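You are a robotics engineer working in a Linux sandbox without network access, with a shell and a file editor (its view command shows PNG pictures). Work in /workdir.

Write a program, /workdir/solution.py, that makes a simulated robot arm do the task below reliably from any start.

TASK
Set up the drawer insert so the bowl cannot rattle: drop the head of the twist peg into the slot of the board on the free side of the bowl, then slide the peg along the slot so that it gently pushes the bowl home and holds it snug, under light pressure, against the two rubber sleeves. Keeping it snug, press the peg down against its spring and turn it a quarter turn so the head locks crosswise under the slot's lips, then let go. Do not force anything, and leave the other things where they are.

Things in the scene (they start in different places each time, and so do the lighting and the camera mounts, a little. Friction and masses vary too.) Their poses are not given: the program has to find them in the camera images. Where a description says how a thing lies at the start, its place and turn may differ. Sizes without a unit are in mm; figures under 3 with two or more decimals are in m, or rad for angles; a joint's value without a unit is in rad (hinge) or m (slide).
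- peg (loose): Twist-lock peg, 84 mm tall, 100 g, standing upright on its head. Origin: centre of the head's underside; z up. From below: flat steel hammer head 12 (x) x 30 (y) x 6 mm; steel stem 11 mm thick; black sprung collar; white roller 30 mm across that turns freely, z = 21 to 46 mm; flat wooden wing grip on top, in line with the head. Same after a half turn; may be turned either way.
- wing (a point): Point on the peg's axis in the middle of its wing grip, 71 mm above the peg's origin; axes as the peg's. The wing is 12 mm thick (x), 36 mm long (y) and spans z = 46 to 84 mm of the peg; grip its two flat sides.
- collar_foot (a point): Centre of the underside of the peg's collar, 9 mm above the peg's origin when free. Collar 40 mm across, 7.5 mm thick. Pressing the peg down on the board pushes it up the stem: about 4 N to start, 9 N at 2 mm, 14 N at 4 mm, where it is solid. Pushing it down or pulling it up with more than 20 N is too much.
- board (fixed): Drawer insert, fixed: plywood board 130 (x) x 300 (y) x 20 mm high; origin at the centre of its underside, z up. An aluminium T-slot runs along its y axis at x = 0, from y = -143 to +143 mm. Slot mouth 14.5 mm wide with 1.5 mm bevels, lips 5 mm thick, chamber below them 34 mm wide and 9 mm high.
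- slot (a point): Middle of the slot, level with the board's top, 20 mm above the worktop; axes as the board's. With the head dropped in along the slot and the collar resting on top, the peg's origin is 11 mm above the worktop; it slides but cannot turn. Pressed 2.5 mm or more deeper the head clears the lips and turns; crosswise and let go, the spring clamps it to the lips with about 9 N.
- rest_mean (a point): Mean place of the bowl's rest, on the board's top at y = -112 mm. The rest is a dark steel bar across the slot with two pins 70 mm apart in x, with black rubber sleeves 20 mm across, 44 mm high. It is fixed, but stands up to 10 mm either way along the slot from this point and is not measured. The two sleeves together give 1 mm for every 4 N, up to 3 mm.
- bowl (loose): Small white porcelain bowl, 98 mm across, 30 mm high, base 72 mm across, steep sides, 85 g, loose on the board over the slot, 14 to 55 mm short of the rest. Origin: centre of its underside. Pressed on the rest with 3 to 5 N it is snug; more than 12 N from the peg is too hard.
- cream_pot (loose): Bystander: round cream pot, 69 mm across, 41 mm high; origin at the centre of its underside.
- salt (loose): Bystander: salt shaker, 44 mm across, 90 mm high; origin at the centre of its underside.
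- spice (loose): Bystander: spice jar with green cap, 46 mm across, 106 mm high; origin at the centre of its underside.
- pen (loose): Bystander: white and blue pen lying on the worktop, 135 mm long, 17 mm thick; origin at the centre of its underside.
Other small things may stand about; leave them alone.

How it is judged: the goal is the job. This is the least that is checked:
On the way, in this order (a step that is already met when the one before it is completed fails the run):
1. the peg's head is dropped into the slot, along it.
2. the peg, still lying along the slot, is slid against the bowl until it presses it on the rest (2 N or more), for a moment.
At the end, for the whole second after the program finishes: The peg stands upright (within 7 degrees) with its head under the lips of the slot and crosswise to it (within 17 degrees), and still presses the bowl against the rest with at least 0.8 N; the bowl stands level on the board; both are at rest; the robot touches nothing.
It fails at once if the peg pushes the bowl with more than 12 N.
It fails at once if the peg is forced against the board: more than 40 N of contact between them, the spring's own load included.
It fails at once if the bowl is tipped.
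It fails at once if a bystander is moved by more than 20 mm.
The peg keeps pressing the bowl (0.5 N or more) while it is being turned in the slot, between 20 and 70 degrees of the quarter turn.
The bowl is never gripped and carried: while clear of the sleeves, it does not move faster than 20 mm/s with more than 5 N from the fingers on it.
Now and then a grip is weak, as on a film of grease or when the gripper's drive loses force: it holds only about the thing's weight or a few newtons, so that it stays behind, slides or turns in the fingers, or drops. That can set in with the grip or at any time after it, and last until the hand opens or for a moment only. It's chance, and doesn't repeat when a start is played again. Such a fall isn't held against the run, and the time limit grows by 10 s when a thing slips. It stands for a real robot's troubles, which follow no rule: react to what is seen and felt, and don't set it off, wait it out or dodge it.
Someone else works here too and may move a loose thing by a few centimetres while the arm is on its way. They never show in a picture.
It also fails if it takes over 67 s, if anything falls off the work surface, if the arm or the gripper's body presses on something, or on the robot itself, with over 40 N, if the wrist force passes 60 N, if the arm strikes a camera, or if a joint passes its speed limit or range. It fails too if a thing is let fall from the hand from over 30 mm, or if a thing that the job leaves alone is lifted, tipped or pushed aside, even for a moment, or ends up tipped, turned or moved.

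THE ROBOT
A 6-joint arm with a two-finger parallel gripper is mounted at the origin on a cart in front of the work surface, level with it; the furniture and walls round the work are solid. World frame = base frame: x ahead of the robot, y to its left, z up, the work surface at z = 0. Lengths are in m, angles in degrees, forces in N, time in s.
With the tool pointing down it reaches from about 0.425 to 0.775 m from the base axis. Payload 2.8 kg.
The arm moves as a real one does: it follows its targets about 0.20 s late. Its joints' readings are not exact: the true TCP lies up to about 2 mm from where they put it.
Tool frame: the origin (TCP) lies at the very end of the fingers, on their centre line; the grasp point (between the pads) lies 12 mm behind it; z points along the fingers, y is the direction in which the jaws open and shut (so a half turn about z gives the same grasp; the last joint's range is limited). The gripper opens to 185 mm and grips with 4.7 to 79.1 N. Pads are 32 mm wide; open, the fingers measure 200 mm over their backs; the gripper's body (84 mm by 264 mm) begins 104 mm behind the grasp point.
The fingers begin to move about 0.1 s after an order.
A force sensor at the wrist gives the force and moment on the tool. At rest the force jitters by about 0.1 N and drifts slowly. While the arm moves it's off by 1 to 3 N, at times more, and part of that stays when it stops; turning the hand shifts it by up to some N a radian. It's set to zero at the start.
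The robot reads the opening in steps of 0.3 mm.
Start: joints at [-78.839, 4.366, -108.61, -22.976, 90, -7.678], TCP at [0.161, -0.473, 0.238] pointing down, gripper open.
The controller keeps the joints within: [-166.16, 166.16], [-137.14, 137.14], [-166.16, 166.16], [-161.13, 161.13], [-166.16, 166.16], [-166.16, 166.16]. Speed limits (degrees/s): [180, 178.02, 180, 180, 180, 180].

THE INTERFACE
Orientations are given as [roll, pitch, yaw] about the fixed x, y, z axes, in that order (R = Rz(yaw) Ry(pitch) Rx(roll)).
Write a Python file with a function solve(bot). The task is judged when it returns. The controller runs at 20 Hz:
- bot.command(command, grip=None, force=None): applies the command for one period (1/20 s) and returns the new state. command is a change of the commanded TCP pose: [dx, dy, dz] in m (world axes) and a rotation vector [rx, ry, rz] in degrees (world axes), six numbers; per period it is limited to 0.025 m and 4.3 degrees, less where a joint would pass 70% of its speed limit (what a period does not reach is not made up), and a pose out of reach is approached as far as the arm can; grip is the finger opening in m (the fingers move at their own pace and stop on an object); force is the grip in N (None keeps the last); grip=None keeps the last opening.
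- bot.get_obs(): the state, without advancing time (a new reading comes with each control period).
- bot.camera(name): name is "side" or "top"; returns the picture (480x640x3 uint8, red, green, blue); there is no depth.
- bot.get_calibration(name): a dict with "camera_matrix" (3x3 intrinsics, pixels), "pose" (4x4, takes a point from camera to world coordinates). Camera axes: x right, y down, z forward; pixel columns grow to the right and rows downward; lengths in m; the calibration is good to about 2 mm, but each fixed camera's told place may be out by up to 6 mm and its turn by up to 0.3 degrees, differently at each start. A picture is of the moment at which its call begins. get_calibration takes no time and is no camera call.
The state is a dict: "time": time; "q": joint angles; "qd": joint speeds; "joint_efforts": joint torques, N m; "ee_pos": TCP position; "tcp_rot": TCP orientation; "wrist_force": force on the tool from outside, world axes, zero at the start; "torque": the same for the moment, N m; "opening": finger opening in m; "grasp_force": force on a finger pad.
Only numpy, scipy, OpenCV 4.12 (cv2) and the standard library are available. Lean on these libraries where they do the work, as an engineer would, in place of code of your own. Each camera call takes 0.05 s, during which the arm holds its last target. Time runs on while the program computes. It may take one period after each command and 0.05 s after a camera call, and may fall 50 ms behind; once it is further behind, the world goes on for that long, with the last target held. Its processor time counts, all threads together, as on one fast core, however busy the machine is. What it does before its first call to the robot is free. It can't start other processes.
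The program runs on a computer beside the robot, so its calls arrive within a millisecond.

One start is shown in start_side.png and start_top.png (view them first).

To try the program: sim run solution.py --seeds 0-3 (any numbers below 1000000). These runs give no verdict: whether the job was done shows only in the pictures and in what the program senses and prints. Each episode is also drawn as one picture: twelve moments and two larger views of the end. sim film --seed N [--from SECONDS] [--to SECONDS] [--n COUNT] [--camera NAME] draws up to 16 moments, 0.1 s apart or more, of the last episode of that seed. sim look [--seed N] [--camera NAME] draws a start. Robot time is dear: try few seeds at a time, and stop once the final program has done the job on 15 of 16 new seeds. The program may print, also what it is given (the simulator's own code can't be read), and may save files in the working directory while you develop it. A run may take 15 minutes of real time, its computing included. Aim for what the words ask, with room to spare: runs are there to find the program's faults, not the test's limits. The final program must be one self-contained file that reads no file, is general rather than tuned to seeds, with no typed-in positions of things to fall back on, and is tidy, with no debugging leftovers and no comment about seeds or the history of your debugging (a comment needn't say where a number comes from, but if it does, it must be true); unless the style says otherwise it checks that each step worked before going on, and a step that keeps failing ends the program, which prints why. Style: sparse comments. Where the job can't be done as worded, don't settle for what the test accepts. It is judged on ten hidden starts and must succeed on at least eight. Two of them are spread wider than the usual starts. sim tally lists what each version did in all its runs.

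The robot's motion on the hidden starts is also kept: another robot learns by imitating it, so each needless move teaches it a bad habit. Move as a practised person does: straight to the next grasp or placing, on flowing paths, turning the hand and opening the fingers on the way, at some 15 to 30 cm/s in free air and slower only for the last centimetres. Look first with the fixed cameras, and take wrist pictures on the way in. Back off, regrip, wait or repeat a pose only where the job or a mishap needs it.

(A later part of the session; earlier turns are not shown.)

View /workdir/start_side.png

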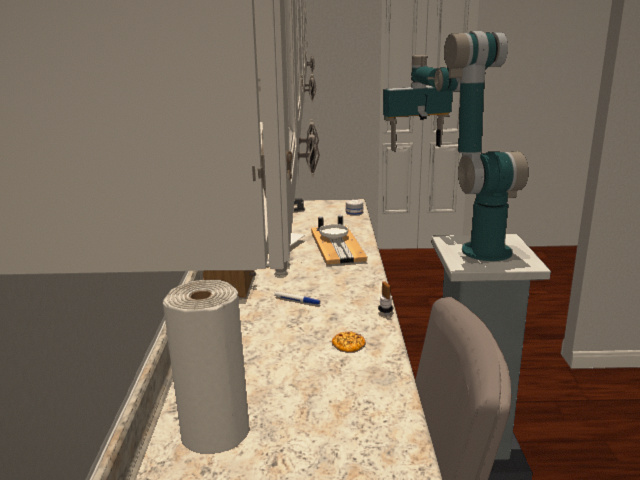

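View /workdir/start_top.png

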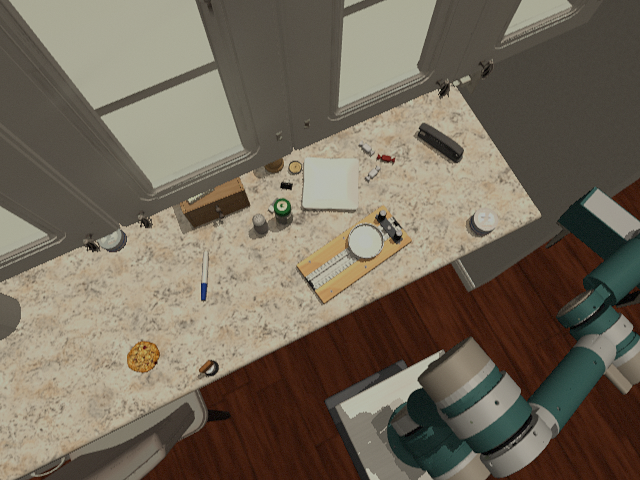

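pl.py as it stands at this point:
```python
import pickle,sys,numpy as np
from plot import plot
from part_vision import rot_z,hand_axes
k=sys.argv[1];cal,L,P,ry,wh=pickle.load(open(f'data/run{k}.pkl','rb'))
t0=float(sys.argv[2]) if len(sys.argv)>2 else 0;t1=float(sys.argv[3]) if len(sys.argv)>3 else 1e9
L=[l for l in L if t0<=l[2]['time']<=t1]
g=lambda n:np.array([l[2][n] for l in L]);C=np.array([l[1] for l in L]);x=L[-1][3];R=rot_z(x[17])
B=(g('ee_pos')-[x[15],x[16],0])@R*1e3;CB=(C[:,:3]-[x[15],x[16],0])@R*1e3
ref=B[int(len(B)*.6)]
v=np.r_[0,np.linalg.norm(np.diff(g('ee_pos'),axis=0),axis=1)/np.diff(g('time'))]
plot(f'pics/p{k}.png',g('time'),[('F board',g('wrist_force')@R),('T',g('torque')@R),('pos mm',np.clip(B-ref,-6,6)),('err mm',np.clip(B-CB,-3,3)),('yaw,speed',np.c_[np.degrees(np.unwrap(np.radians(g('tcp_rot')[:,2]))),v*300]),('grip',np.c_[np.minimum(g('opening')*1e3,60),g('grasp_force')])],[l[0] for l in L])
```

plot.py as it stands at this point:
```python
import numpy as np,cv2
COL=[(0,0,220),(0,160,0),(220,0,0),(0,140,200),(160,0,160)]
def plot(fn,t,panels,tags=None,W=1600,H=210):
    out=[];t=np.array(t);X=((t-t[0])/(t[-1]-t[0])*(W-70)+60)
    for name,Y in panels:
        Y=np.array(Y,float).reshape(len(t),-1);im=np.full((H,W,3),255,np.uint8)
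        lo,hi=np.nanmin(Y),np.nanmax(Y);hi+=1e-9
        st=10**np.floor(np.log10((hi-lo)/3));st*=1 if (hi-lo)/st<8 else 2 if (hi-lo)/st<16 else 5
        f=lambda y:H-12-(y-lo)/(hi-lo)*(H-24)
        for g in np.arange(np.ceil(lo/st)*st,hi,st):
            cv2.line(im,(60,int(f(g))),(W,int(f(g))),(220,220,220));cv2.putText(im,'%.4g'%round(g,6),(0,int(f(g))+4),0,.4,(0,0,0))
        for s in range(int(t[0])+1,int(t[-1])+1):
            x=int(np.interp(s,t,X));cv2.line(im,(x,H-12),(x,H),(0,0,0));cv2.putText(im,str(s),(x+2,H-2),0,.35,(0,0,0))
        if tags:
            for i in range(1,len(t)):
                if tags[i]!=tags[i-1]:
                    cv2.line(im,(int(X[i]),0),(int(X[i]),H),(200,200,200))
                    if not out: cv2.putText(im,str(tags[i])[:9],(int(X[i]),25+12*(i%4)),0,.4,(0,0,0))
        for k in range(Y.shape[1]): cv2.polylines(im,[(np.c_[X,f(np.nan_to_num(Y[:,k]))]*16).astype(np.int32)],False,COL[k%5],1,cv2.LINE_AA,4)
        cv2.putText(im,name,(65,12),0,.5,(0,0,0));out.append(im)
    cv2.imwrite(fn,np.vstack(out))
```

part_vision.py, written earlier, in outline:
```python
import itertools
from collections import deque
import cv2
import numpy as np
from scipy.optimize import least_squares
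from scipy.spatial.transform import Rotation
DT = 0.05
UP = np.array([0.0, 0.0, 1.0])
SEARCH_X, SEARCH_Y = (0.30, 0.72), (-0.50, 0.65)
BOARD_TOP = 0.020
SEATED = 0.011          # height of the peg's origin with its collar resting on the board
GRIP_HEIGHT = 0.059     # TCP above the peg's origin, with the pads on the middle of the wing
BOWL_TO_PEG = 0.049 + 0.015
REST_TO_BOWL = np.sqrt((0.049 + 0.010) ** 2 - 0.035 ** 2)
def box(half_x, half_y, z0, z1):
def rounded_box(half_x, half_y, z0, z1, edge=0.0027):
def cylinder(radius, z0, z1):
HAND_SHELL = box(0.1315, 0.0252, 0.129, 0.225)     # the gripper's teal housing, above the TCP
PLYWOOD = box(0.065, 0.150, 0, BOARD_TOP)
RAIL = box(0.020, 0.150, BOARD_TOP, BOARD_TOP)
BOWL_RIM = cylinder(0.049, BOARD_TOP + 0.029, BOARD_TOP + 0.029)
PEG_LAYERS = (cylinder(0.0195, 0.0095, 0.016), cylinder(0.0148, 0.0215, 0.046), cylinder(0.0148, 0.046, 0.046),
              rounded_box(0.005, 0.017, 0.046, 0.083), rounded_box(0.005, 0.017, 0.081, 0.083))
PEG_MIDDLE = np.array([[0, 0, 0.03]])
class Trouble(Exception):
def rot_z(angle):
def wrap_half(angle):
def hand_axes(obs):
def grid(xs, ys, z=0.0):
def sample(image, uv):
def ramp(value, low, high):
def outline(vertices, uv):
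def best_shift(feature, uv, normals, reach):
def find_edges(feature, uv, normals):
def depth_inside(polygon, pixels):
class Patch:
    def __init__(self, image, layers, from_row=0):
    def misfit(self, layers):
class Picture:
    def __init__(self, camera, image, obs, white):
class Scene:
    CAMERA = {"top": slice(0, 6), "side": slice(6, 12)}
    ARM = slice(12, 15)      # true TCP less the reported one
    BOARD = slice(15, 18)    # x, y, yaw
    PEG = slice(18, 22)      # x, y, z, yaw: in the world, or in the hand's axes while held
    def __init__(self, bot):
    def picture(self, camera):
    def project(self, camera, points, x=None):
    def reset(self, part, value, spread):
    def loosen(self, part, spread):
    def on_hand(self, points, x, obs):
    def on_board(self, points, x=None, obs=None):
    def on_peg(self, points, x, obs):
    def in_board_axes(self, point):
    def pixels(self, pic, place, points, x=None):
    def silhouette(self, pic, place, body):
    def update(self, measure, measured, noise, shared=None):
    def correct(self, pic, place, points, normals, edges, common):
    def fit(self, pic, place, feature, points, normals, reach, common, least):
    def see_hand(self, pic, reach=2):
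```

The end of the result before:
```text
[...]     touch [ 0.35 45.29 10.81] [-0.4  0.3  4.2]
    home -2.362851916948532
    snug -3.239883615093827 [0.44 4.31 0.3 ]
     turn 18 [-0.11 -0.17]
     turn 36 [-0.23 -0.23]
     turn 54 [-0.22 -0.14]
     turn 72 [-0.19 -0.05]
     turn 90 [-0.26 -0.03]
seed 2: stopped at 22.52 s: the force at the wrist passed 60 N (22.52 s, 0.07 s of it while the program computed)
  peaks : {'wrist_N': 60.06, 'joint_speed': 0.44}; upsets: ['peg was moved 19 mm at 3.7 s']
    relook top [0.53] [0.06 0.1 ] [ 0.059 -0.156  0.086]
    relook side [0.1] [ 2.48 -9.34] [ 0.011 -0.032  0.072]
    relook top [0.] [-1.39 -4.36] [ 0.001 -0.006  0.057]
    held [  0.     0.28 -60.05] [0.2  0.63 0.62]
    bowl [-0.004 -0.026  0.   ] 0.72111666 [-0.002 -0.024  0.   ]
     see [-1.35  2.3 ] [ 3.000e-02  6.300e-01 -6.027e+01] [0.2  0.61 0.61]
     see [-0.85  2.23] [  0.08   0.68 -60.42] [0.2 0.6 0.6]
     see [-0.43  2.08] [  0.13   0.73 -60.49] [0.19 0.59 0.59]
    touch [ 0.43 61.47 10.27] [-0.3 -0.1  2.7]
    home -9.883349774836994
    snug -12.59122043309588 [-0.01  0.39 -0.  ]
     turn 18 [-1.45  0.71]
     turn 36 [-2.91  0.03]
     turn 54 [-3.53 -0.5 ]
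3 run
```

```bash
cd /workdir; python3 pl.py 0 7; python3 pl.py 1 7; ls -t pics | head -8
```

View /workdir/pics/p1.png

View /workdir/pics/p0.png

```text
p1.png
p0.png
film_21_2.png
film_21_1.png
film_21_0.png
b.png
a.png
side.png
```

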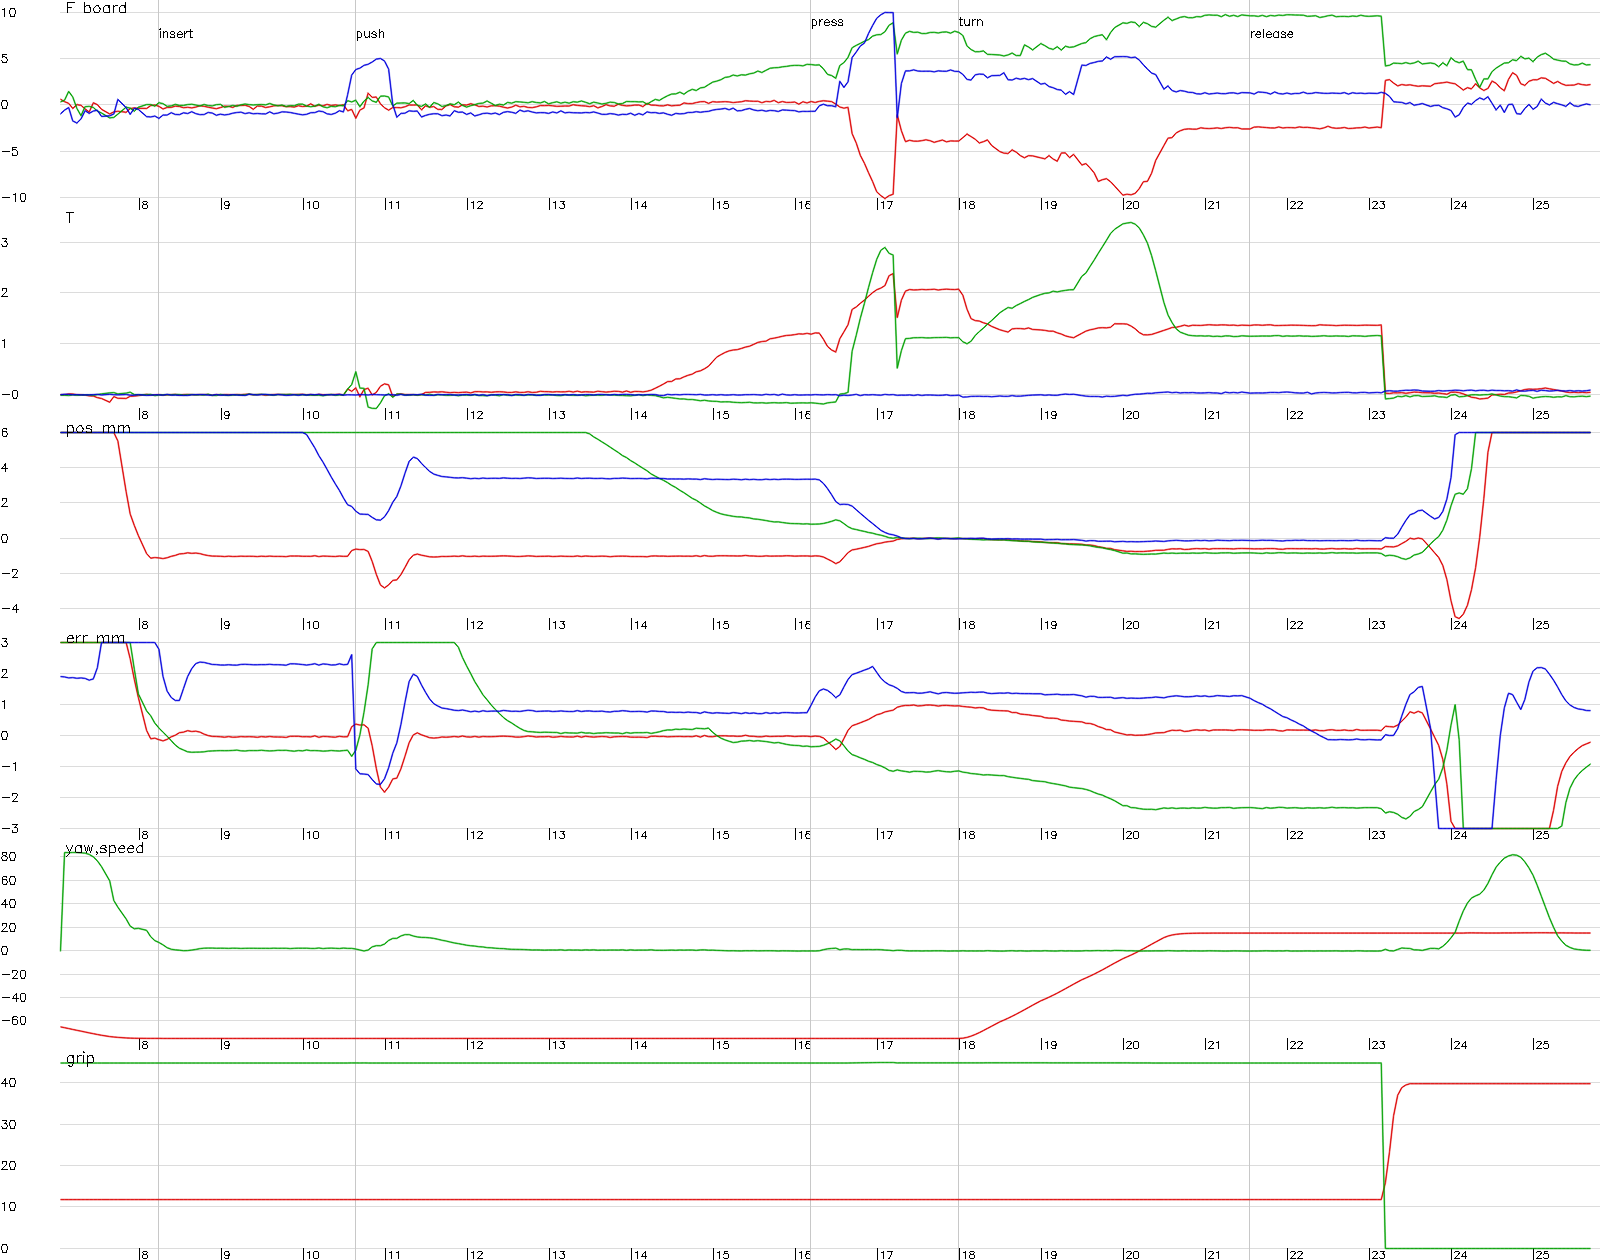

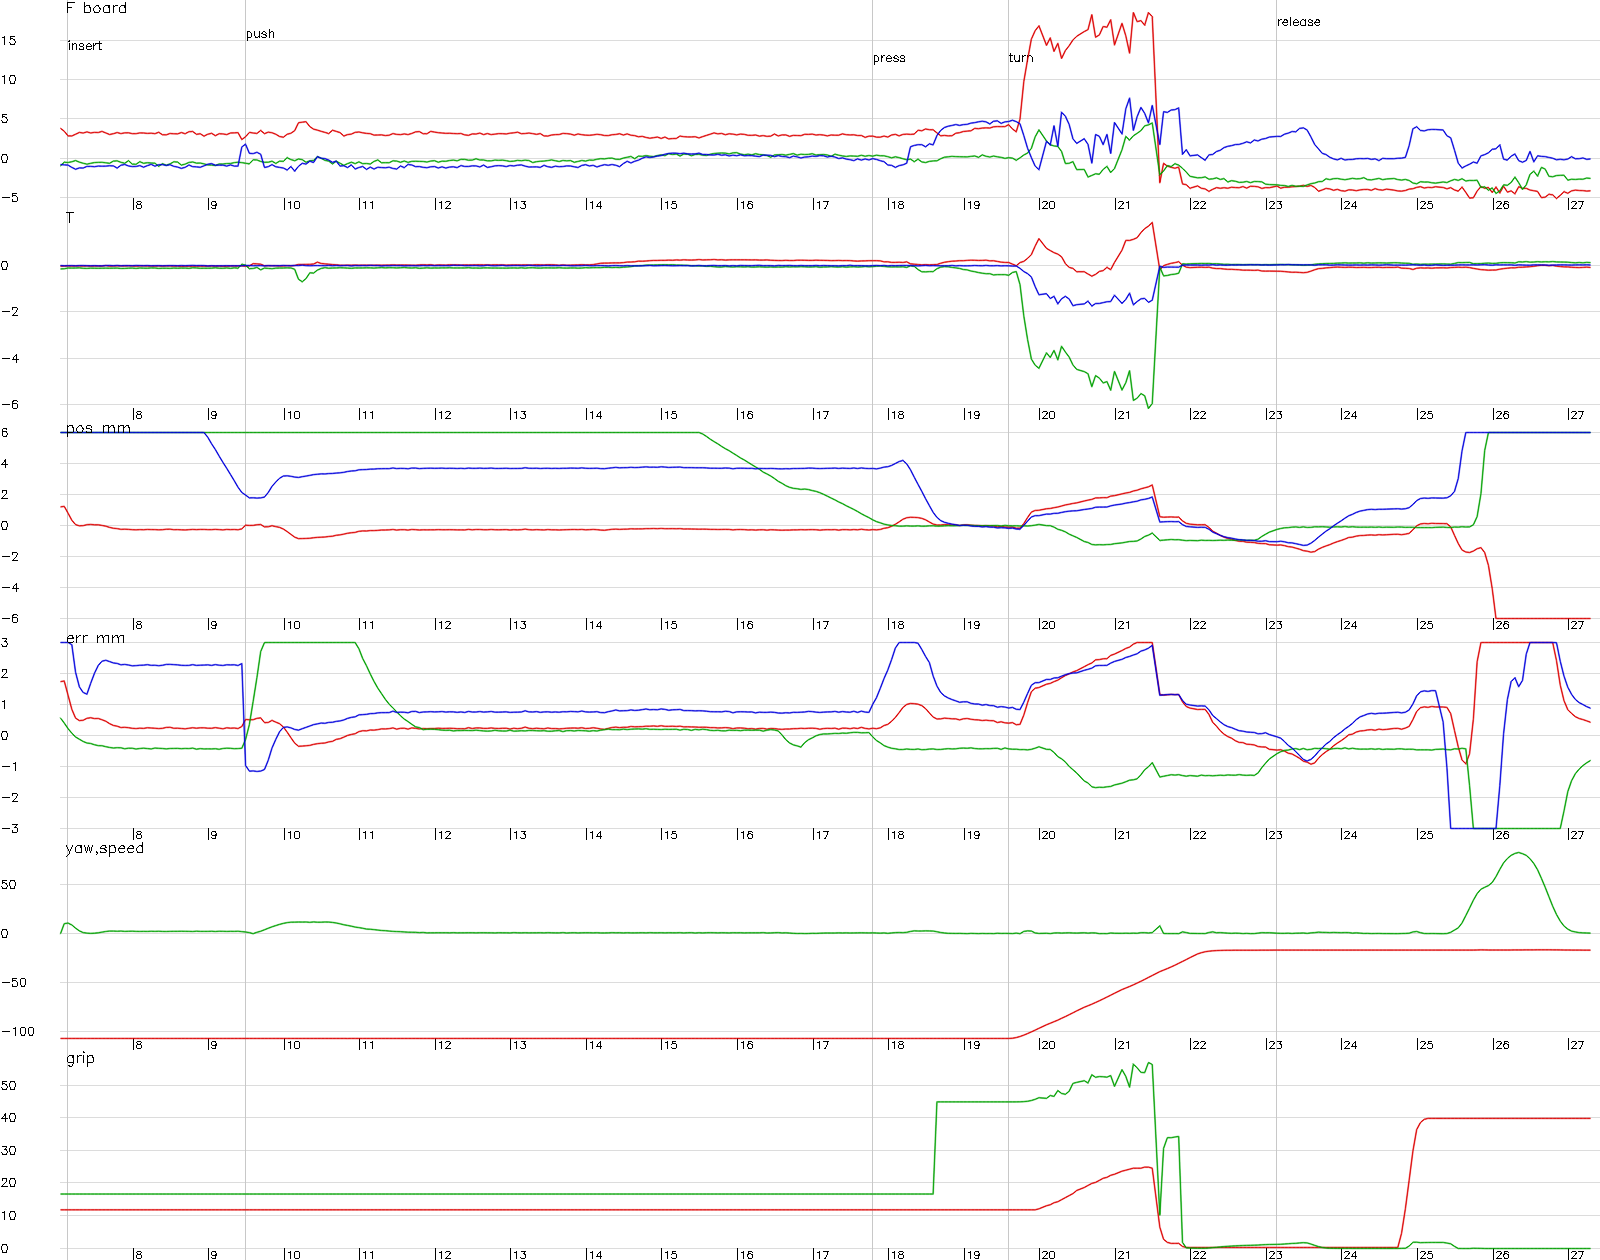

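```bash
cd /workdir; cat > kin.py <<'E'
import pickle,numpy as np
from scipy.optimize import least_squares
from scipy.spatial.transform import Rotation as Rot
def fk(p,q):
    q=np.atleast_2d(q);a2=q[:,1];a3=q[:,1]-q[:,2];a4=a3-q[:,3]*p[7]
    r=p[0]*np.sin(a2)+p[1]*np.sin(a3)+p[2]*np.cos(a4-a0)-p[3]*np.sin(a4-a0)*-1*-1
    z=p[4]+p[0]*np.cos(a2)+p[1]*np.cos(a3)-p[2]*np.sin(a4-a0)-p[3]*np.cos(a4-a0)
    return np.c_[r*np.cos(q[:,0])-p[5]*np.sin(q[:,0]),r*np.sin(q[:,0])+p[5]*np.cos(q[:,0]),z,q[:,0]-q[:,5]-np.pi/2,a4-a0]
a0=np.pi/2
if __name__=='__main__':
    cal,L,P,ry,wh=pickle.load(open('data/run1.pkl','rb'))
    q=np.radians([l[2]['q'] for l in L]);X=np.array([l[2]['ee_pos'] for l in L])
    print(np.degrees(q[::60]).round(2))
    r=least_squares(lambda p:(fk(np.r_[p,0,-1],q)[:,:3]-X).ravel(),[.35,.25,.2,.3,.3,.06]);print(r.x,np.abs(r.fun).max())
    np.save('kin.npy',np.r_[r.x,0,-1])
E
python3 kin.py
cat > pj.py <<'E'
import sys
from kin import *
from plot import plot
from part_vision import rot_z
p=np.load('kin.npy');k=sys.argv[1];cal,L,P,ry,wh=pickle.load(open(f'data/run{k}.pkl','rb'))
off=np.array(eval(sys.argv[4])) if len(sys.argv)>4 else 0
L=[l for l in L if float(sys.argv[2])<=l[2]['time']<=float(sys.argv[3])]
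g=lambda n:np.array([l[2][n] for l in L]);q=np.radians(g('q'));Q=[]
for l,q0 in zip(L,q):
    t=np.r_[l[1][:3]+off,0]
    Q.append(least_squares(lambda u:fk(p,np.r_[u,0,0])[0,[0,1,2,4]]-t,q0[:4],xtol=1e-12,ftol=1e-12,gtol=1e-12).x)
Q=np.array(Q);ref=Q[int(len(Q)*.6)];R=rot_z(L[-1][3][17]);E=g('joint_efforts')
plot('pics/pj.png',g('time'),[('F',g('wrist_force')@R)]+[(f'q{j+1} mrad',np.clip(np.c_[q[:,j]-ref[j],Q[:,j]-ref[j]]*1e3,-12,12)) for j in range(4)]+[('eff',E[:,:4]-E[:,:4].mean(0))],[l[0] for l in L])
E
python3 pj.py 1 8 24 "[.0001,-.0005,.0008]"
```

View /workdir/pics/pj.png

```text
[[ -78.84    4.4  -108.66  -22.94   90.     -7.68]
 [   7.8    14.12 -117.6   -41.54   90.     63.07]
 [  25.89   25.78 -111.67  -47.51   90.     81.68]
 [ -14.27   20.03 -133.66  -63.69   90.     60.25]
 [ -18.51   22.76 -130.83  -63.58   90.     56.01]
 [ -19.29   23.09 -130.12  -63.2    90.02   55.22]
 [ -19.33   23.84 -130.11  -63.97   89.99   36.26]
 [ -19.36   23.85 -130.11  -63.97   89.87  -34.74]
 [   0.     12.67 -126.39  -49.16   89.99  -15.63]]
[0.36393979 0.27749971 0.21233023 0.27965053 0.2635806  0.06672514] 0.0006073583982602743
```

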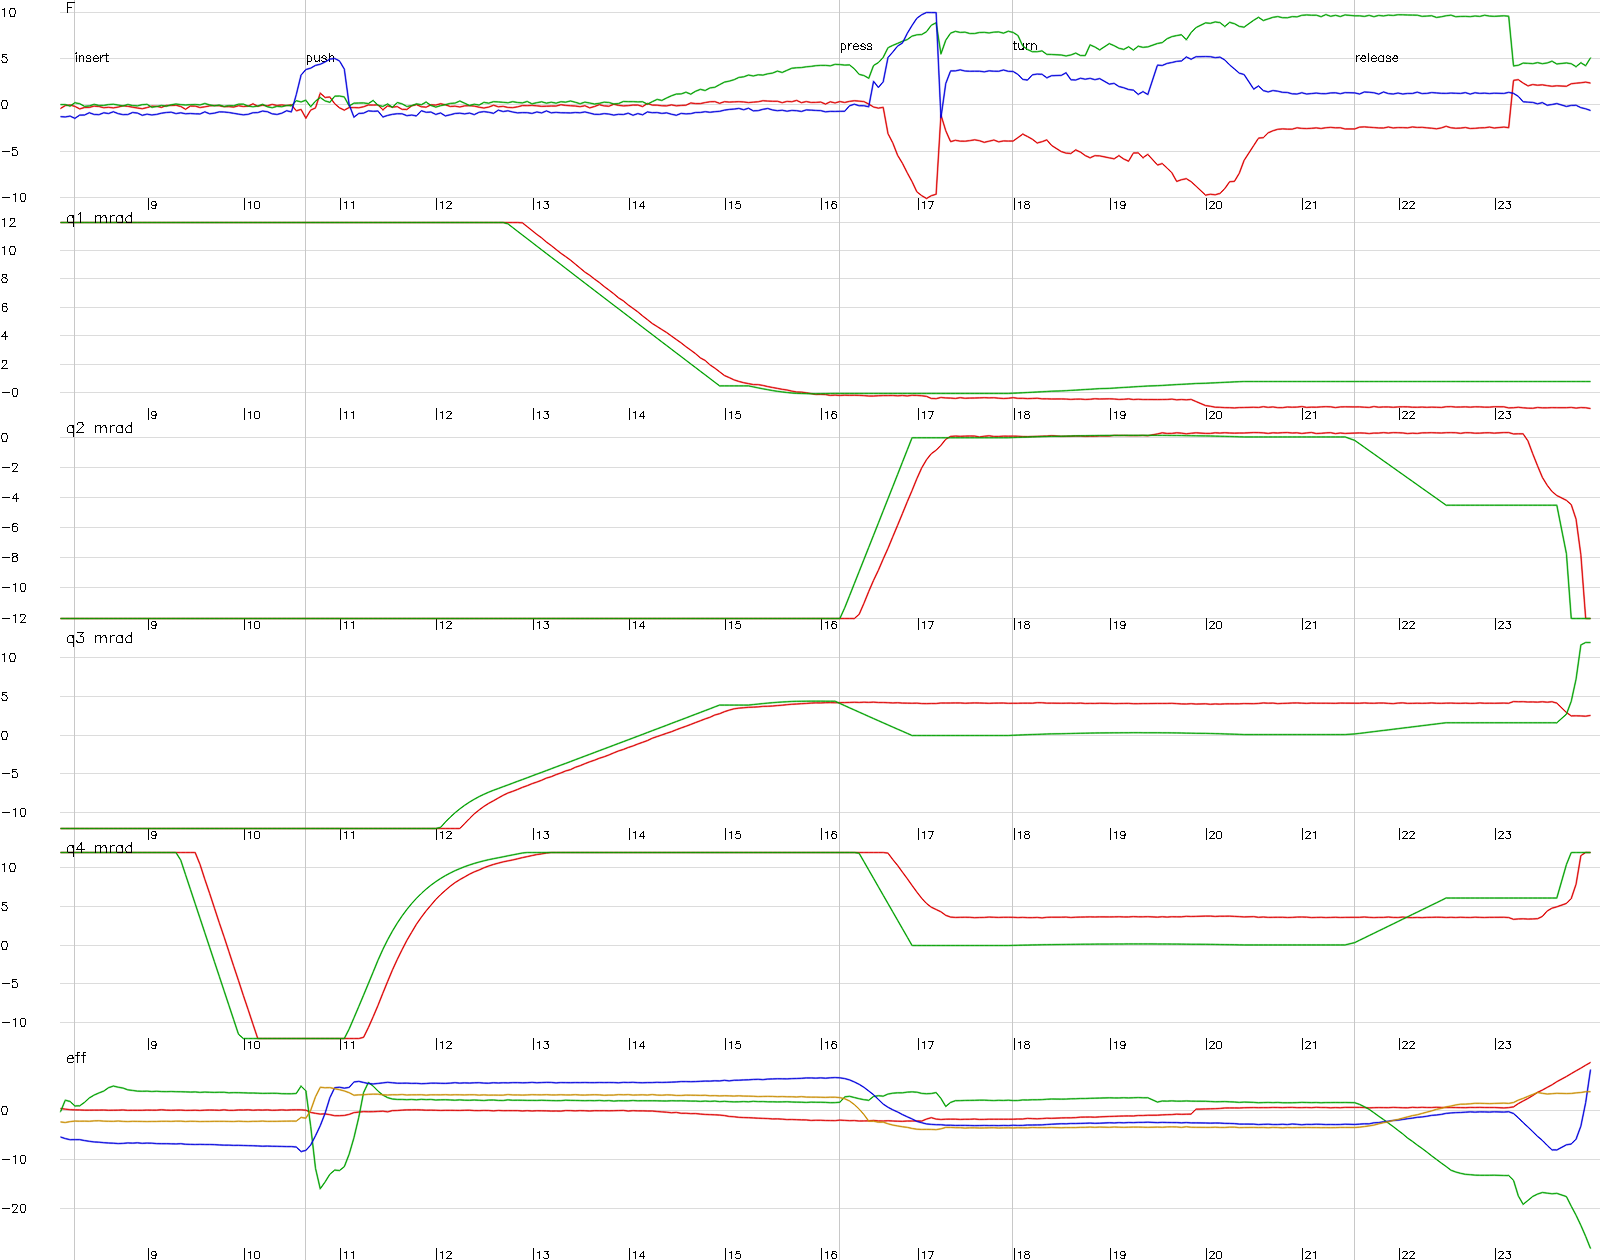

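```bash
cd /workdir; python3 - <<'E'
import pickle,numpy as np
np.set_printoptions(precision=2,suppress=True,linewidth=200)
for k in (0,2):
  cal,L,P,ry,wh=pickle.load(open(f'data/run{k}.pkl','rb'))
  print(k)
  for l in L:
    o=l[2]
    if 4.7<o['time']<7.2 and k==0 or (k==2 and 4.9<o['time']<6): print(l[0],'%.2f'%o['time'],o['ee_pos']*1e3,o['wrist_force'],o['torque'],'%.1f %.1f'%(o['opening']*1e3,o['grasp_force']))
E
cat > crops.py <<'E'
import pickle,sys,cv2
from part_vision import *
rows=[]
for k in sys.argv[1:]:
    cal,L,P,ry,wh=pickle.load(open(f'data/run{k}.pkl','rb'))
    class B:
        def get_calibration(s,c): return cal[c]
    sc=Scene(B());ims=[]
    for t,n,o,im,x,held in P[2:]:
        if n!='side': continue
        sc.x=x;sc.held=held;pic=Picture(n,im,o,wh[n]);z=4;w,h=44,60
        m=sc.pixels(pic,sc.on_peg,np.array([[0,0,.04]]))[0].astype(int)-[w//2,h//2]
        if t=='release': m=ml
        ml=m
        a=cv2.resize(im[m[1]:m[1]+h,m[0]:m[0]+w],None,fx=z,fy=z,interpolation=0)
        for q in (sc.pixels(pic,sc.on_peg,sc.silhouette(pic,sc.on_peg,PEG_LAYERS[0])[0])-m+.5)*z: a[int(np.clip(q[1],0,h*z-1)),int(np.clip(q[0],0,w*z-1))]=(0,255,255)
        cv2.putText(a,'%s %s %.1f'%(k,t,o['time']),(2,12),0,.45,(255,255,0));ims.append(a)
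    ims+=[ims[0]*0]*(-len(ims)%9)
    rows+=[np.hstack(ims[i:i+9]) for i in range(0,len(ims),9)]
cv2.imwrite('pics/c.png',np.vstack(rows)[...,::-1])
E
python3 crops.py 0 1 2
```

View /workdir/pics/c.png

```text
0
pick 4.73 [390.93 227.56  58.72] [ 1.72 -0.58  0.03] [-0.01 -0.05  0.  ] 41.8 0.0
pick 4.78 [390.9  227.54  58.6 ] [ 1.57 -0.52 -0.14] [-0.01 -0.06  0.  ] 34.3 0.0
pick 4.83 [390.87 227.5   58.5 ] [ 1.61 -0.53 -0.02] [-0.   -0.06 -0.01] 25.6 0.0
pick 4.88 [390.83 227.51  58.42] [ 1.6  -0.51 -0.02] [-0.01 -0.07 -0.  ] 16.5 0.0
pick 4.93 [390.8  227.52  58.34] [ 1.55 -0.18 -0.  ] [-0.    0.01 -0.  ] 11.9 44.8
carry 4.98 [390.79 227.48  58.31] [ 1.86 -0.43  1.55] [-0.03 -0.1   0.  ] 11.9 44.8
carry 5.08 [390.82 227.51  58.34] [ 1.79 -0.49  1.67] [-0.02 -0.09  0.  ] 11.9 44.8
carry 5.13 [390.81 227.5   58.32] [ 1.67 -0.56  1.64] [-0.02 -0.1   0.  ] 11.9 44.8
carry 5.18 [390.67 227.45  58.33] [ 2.38 -0.45 -0.07] [ 0.04 -0.19 -0.  ] 11.9 44.8
carry 5.23 [389.43 226.93  58.34] [ 2.15 -0.7  -1.46] [ 0.01 -0.1  -0.01] 11.9 44.8
carry 5.28 [387.52 226.19  59.07] [ 1.47 -0.94 -2.67] [-0.03 -0.    0.  ] 11.9 44.8
carry 5.33 [386.48 225.79  61.66] [ 1.22 -0.77 -2.61] [-0.03 -0.02 -0.  ] 11.9 44.8
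carry 5.38 [386.54 225.77  66.09] [ 1.32  0.02 -1.97] [ 0.03 -0.04 -0.01] 11.9 44.8
carry 5.43 [387.09 225.56  71.63] [ 1.4  -0.06 -1.77] [ 0.04 -0.03 -0.01] 11.9 44.8
carry 5.48 [388.18 224.63  77.85] [ 1.15 -0.23 -1.15] [ 0.08 -0.02  0.  ] 11.9 44.8
carry 5.53 [389.87 222.43  84.11] [ 1.5   0.32 -0.5 ] [ 0.11 -0.03  0.  ] 11.9 44.8
carry 5.58 [392.22 218.67  89.92] [ 0.88  0.6  -0.13] [ 0.11 -0.01  0.  ] 11.9 44.8
carry 5.63 [395.35 213.07  94.86] [ 0.58  1.04 -0.27] [ 0.13 -0.01  0.  ] 11.9 44.8
carry 5.68 [399.22 205.59  98.6 ] [1.9  1.05 0.57] [ 0.11 -0.02 -0.  ] 11.9 44.8
carry 5.73 [403.67 196.36 101.03] [ 2.3  -0.24  0.61] [ 0.08 -0.03  0.  ] 11.9 44.8
carry 5.78 [408.54 185.85 102.41] [ 2.14 -1.19  0.04] [ 0.05 -0.05  0.01] 11.9 44.8
carry 5.83 [413.65 174.45 103.06] [ 2.3  -1.05 -1.05] [ 0.02 -0.05 -0.  ] 11.9 44.8
carry 5.88 [419.04 162.54 103.45] [ 2.04 -1.47 -0.58] [-0.01 -0.05 -0.  ] 11.9 44.8
carry 5.93 [424.76 150.36 104.2 ] [ 3.1  -0.32 -0.52] [-0.01 -0.06  0.01] 11.9 44.8
carry 5.98 [430.83 138.08 105.34] [ 2.83 -0.49 -0.22] [-0.   -0.06  0.  ] 11.9 44.8
carry 6.03 [436.92 125.62 106.15] [ 2.55 -0.89 -0.51] [-0.03 -0.09  0.01] 11.9 23.6
carry 6.08 [442.87 113.09 106.54] [ 2.4  -0.23 -1.04] [-0.02 -0.06  0.01] 11.9 17.4
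carry 6.13 [448.71 100.51 106.66] [ 1.71 -1.11 -0.89] [-0.03 -0.07  0.01] 11.9 16.8
carry 6.18 [454.51  87.9  106.68] [ 2.05 -1.19 -0.18] [-0.02 -0.08 -0.01] 11.9 16.7
carry 6.23 [460.3   75.32 106.69] [ 1.66 -1.54 -0.8 ] [-0.03 -0.08 -0.  ] 11.9 16.7
carry 6.28 [466.08  62.81 106.72] [ 1.45 -1.5  -0.79] [-0.05 -0.09  0.  ] 11.9 16.7
carry 6.33 [471.79  50.55 106.81] [ 1.89 -2.04 -0.22] [-0.06 -0.09  0.  ] 11.9 16.7
carry 6.38 [477.26  38.72 106.87] [ 2.66 -1.92 -1.05] [-0.08 -0.11  0.  ] 11.9 16.7
carry 6.43 [482.42  27.48 106.88] [ 2.35 -1.91 -1.47] [-0.08 -0.12  0.  ] 11.9 16.7
carry 6.53 [491.29   8.26 106.83] [ 2.52 -3.36 -0.73] [-0.18 -0.15 -0.  ] 11.9 16.7
carry 6.58 [494.56   1.15 106.54] [ 2.38 -2.26 -0.91] [-0.1  -0.1   0.01] 11.9 16.7
carry 6.63 [497.58  -5.01 105.85] [ 3.06 -2.11 -0.45] [-0.13 -0.14 -0.  ] 11.9 16.7
carry 6.73 [500.71 -13.59 101.99] [ 2.94 -2.52 -1.12] [-0.13 -0.1   0.01] 11.9 16.7
carry 6.78 [501.67 -16.01  99.95] [ 2.65 -2.16 -1.14] [-0.11 -0.1   0.01] 11.9 16.7
carry 6.83 [502.94 -17.64  98.09] [ 2.83 -1.9  -0.96] [-0.08 -0.08  0.  ] 11.9 16.7
carry 6.88 [504.3  -18.69  96.16] [ 3.06 -1.61 -0.56] [-0.07 -0.09 -0.  ] 11.9 16.7
carry 6.98 [506.89 -19.96  92.78] [ 3.1  -1.48 -1.03] [-0.04 -0.11  0.  ] 11.9 16.7
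carry 7.03 [507.54 -20.29  91.29] [ 3.43 -1.98 -0.76] [-0.06 -0.13  0.01] 11.9 16.7
carry 7.08 [507.52 -20.46  89.59] [ 3.21 -1.45 -0.8 ] [-0.05 -0.12 -0.  ] 11.9 16.7
insert 7.13 [507.06 -20.51  87.86] [ 2.63 -1.31 -0.84] [-0.04 -0.09  0.  ] 11.9 16.7
insert 7.18 [506.57 -20.52  86.45] [ 2.65 -1.22 -1.13] [-0.04 -0.09  0.01] 11.9 16.7
Traceback (most recent call last):
  File "<stdin>", line 4, in <module>
FileNotFoundError: [Errno 2] No such file or directory: 'data/run2.pkl'
Traceback (most recent call last):
  File "/workdir/crops.py", line 5, in <module>
    cal,L,P,ry,wh=pickle.load(open(f'data/run{k}.pkl','rb'))
                              ~~~~^^^^^^^^^^^^^^^^^^^^^^^^^
FileNotFoundError: [Errno 2] No such file or directory: 'data/run2.pkl'
```

```text
The path /workdir/pics/c.png does not exist. Please provide a valid path.
```

```bash
cd /workdir; python3 crops.py 0 1
```

View /workdir/pics/c.png

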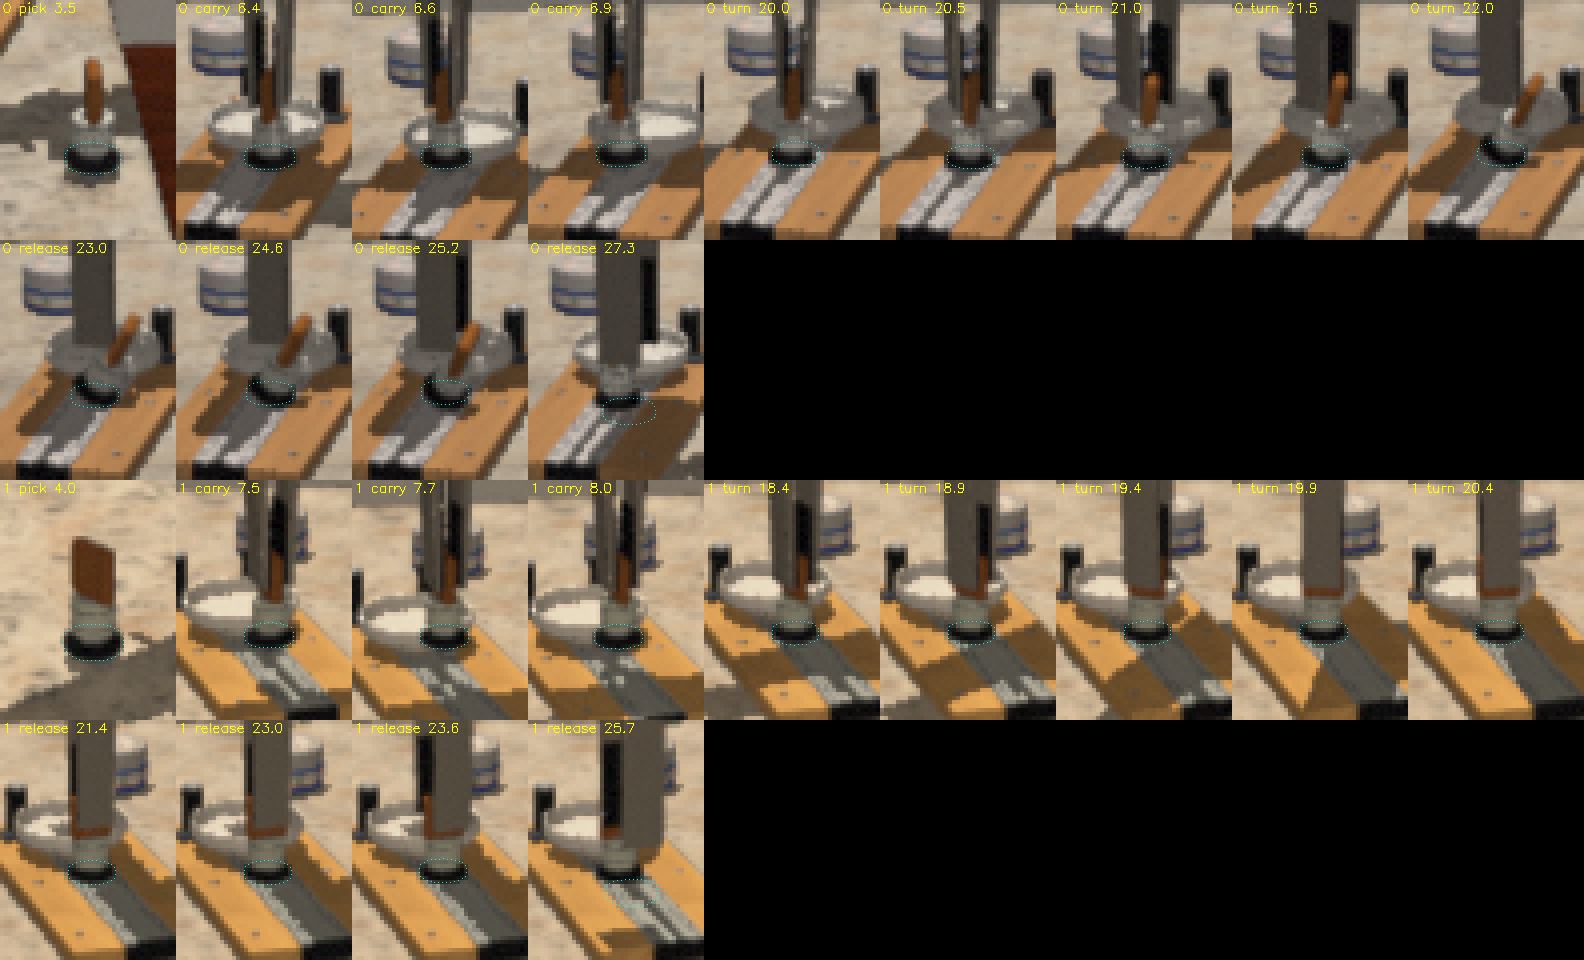

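```bash
cd /workdir; cat > fin.py <<'E'
import pickle,sys,cv2
from part_vision import *
np.set_printoptions(precision=2,suppress=True)
def load(k):
    cal,L,P,ry,wh=pickle.load(open(f'data/run{k}.pkl','rb'))
    class B:
        def get_calibration(s,c): return cal[c]
    sc=Scene(B());sc.x=L[-1][3].copy();return sc,L,P,ry,wh
def plan(sc,im,z,xs,ys): return sample(im.astype(np.float32),sc.project('top',sc.on_board(grid(xs,ys,z))))
if __name__=='__main__':
  rows=[]
  for k in sys.argv[1:]:
    sc,L,P,ry,wh=load(k);T=[p[3] for p in P if p[1]=='top']
    xs,ys=np.arange(-.07,.07,.0005),np.arange(-.15,.04,.0005)
    a,b=plan(sc,T[0],.05,xs,ys),plan(sc,T[-1],.05,xs,ys)
    rows.append(np.hstack([a,b,128+(b-a)*2]))
  cv2.imwrite('pics/c.png',cv2.resize(np.clip(np.vstack(rows),0,255).astype(np.uint8),None,fx=1.4,fy=1.4)[...,::-1])
E
python3 fin.py 0 1
```

View /workdir/pics/c.png

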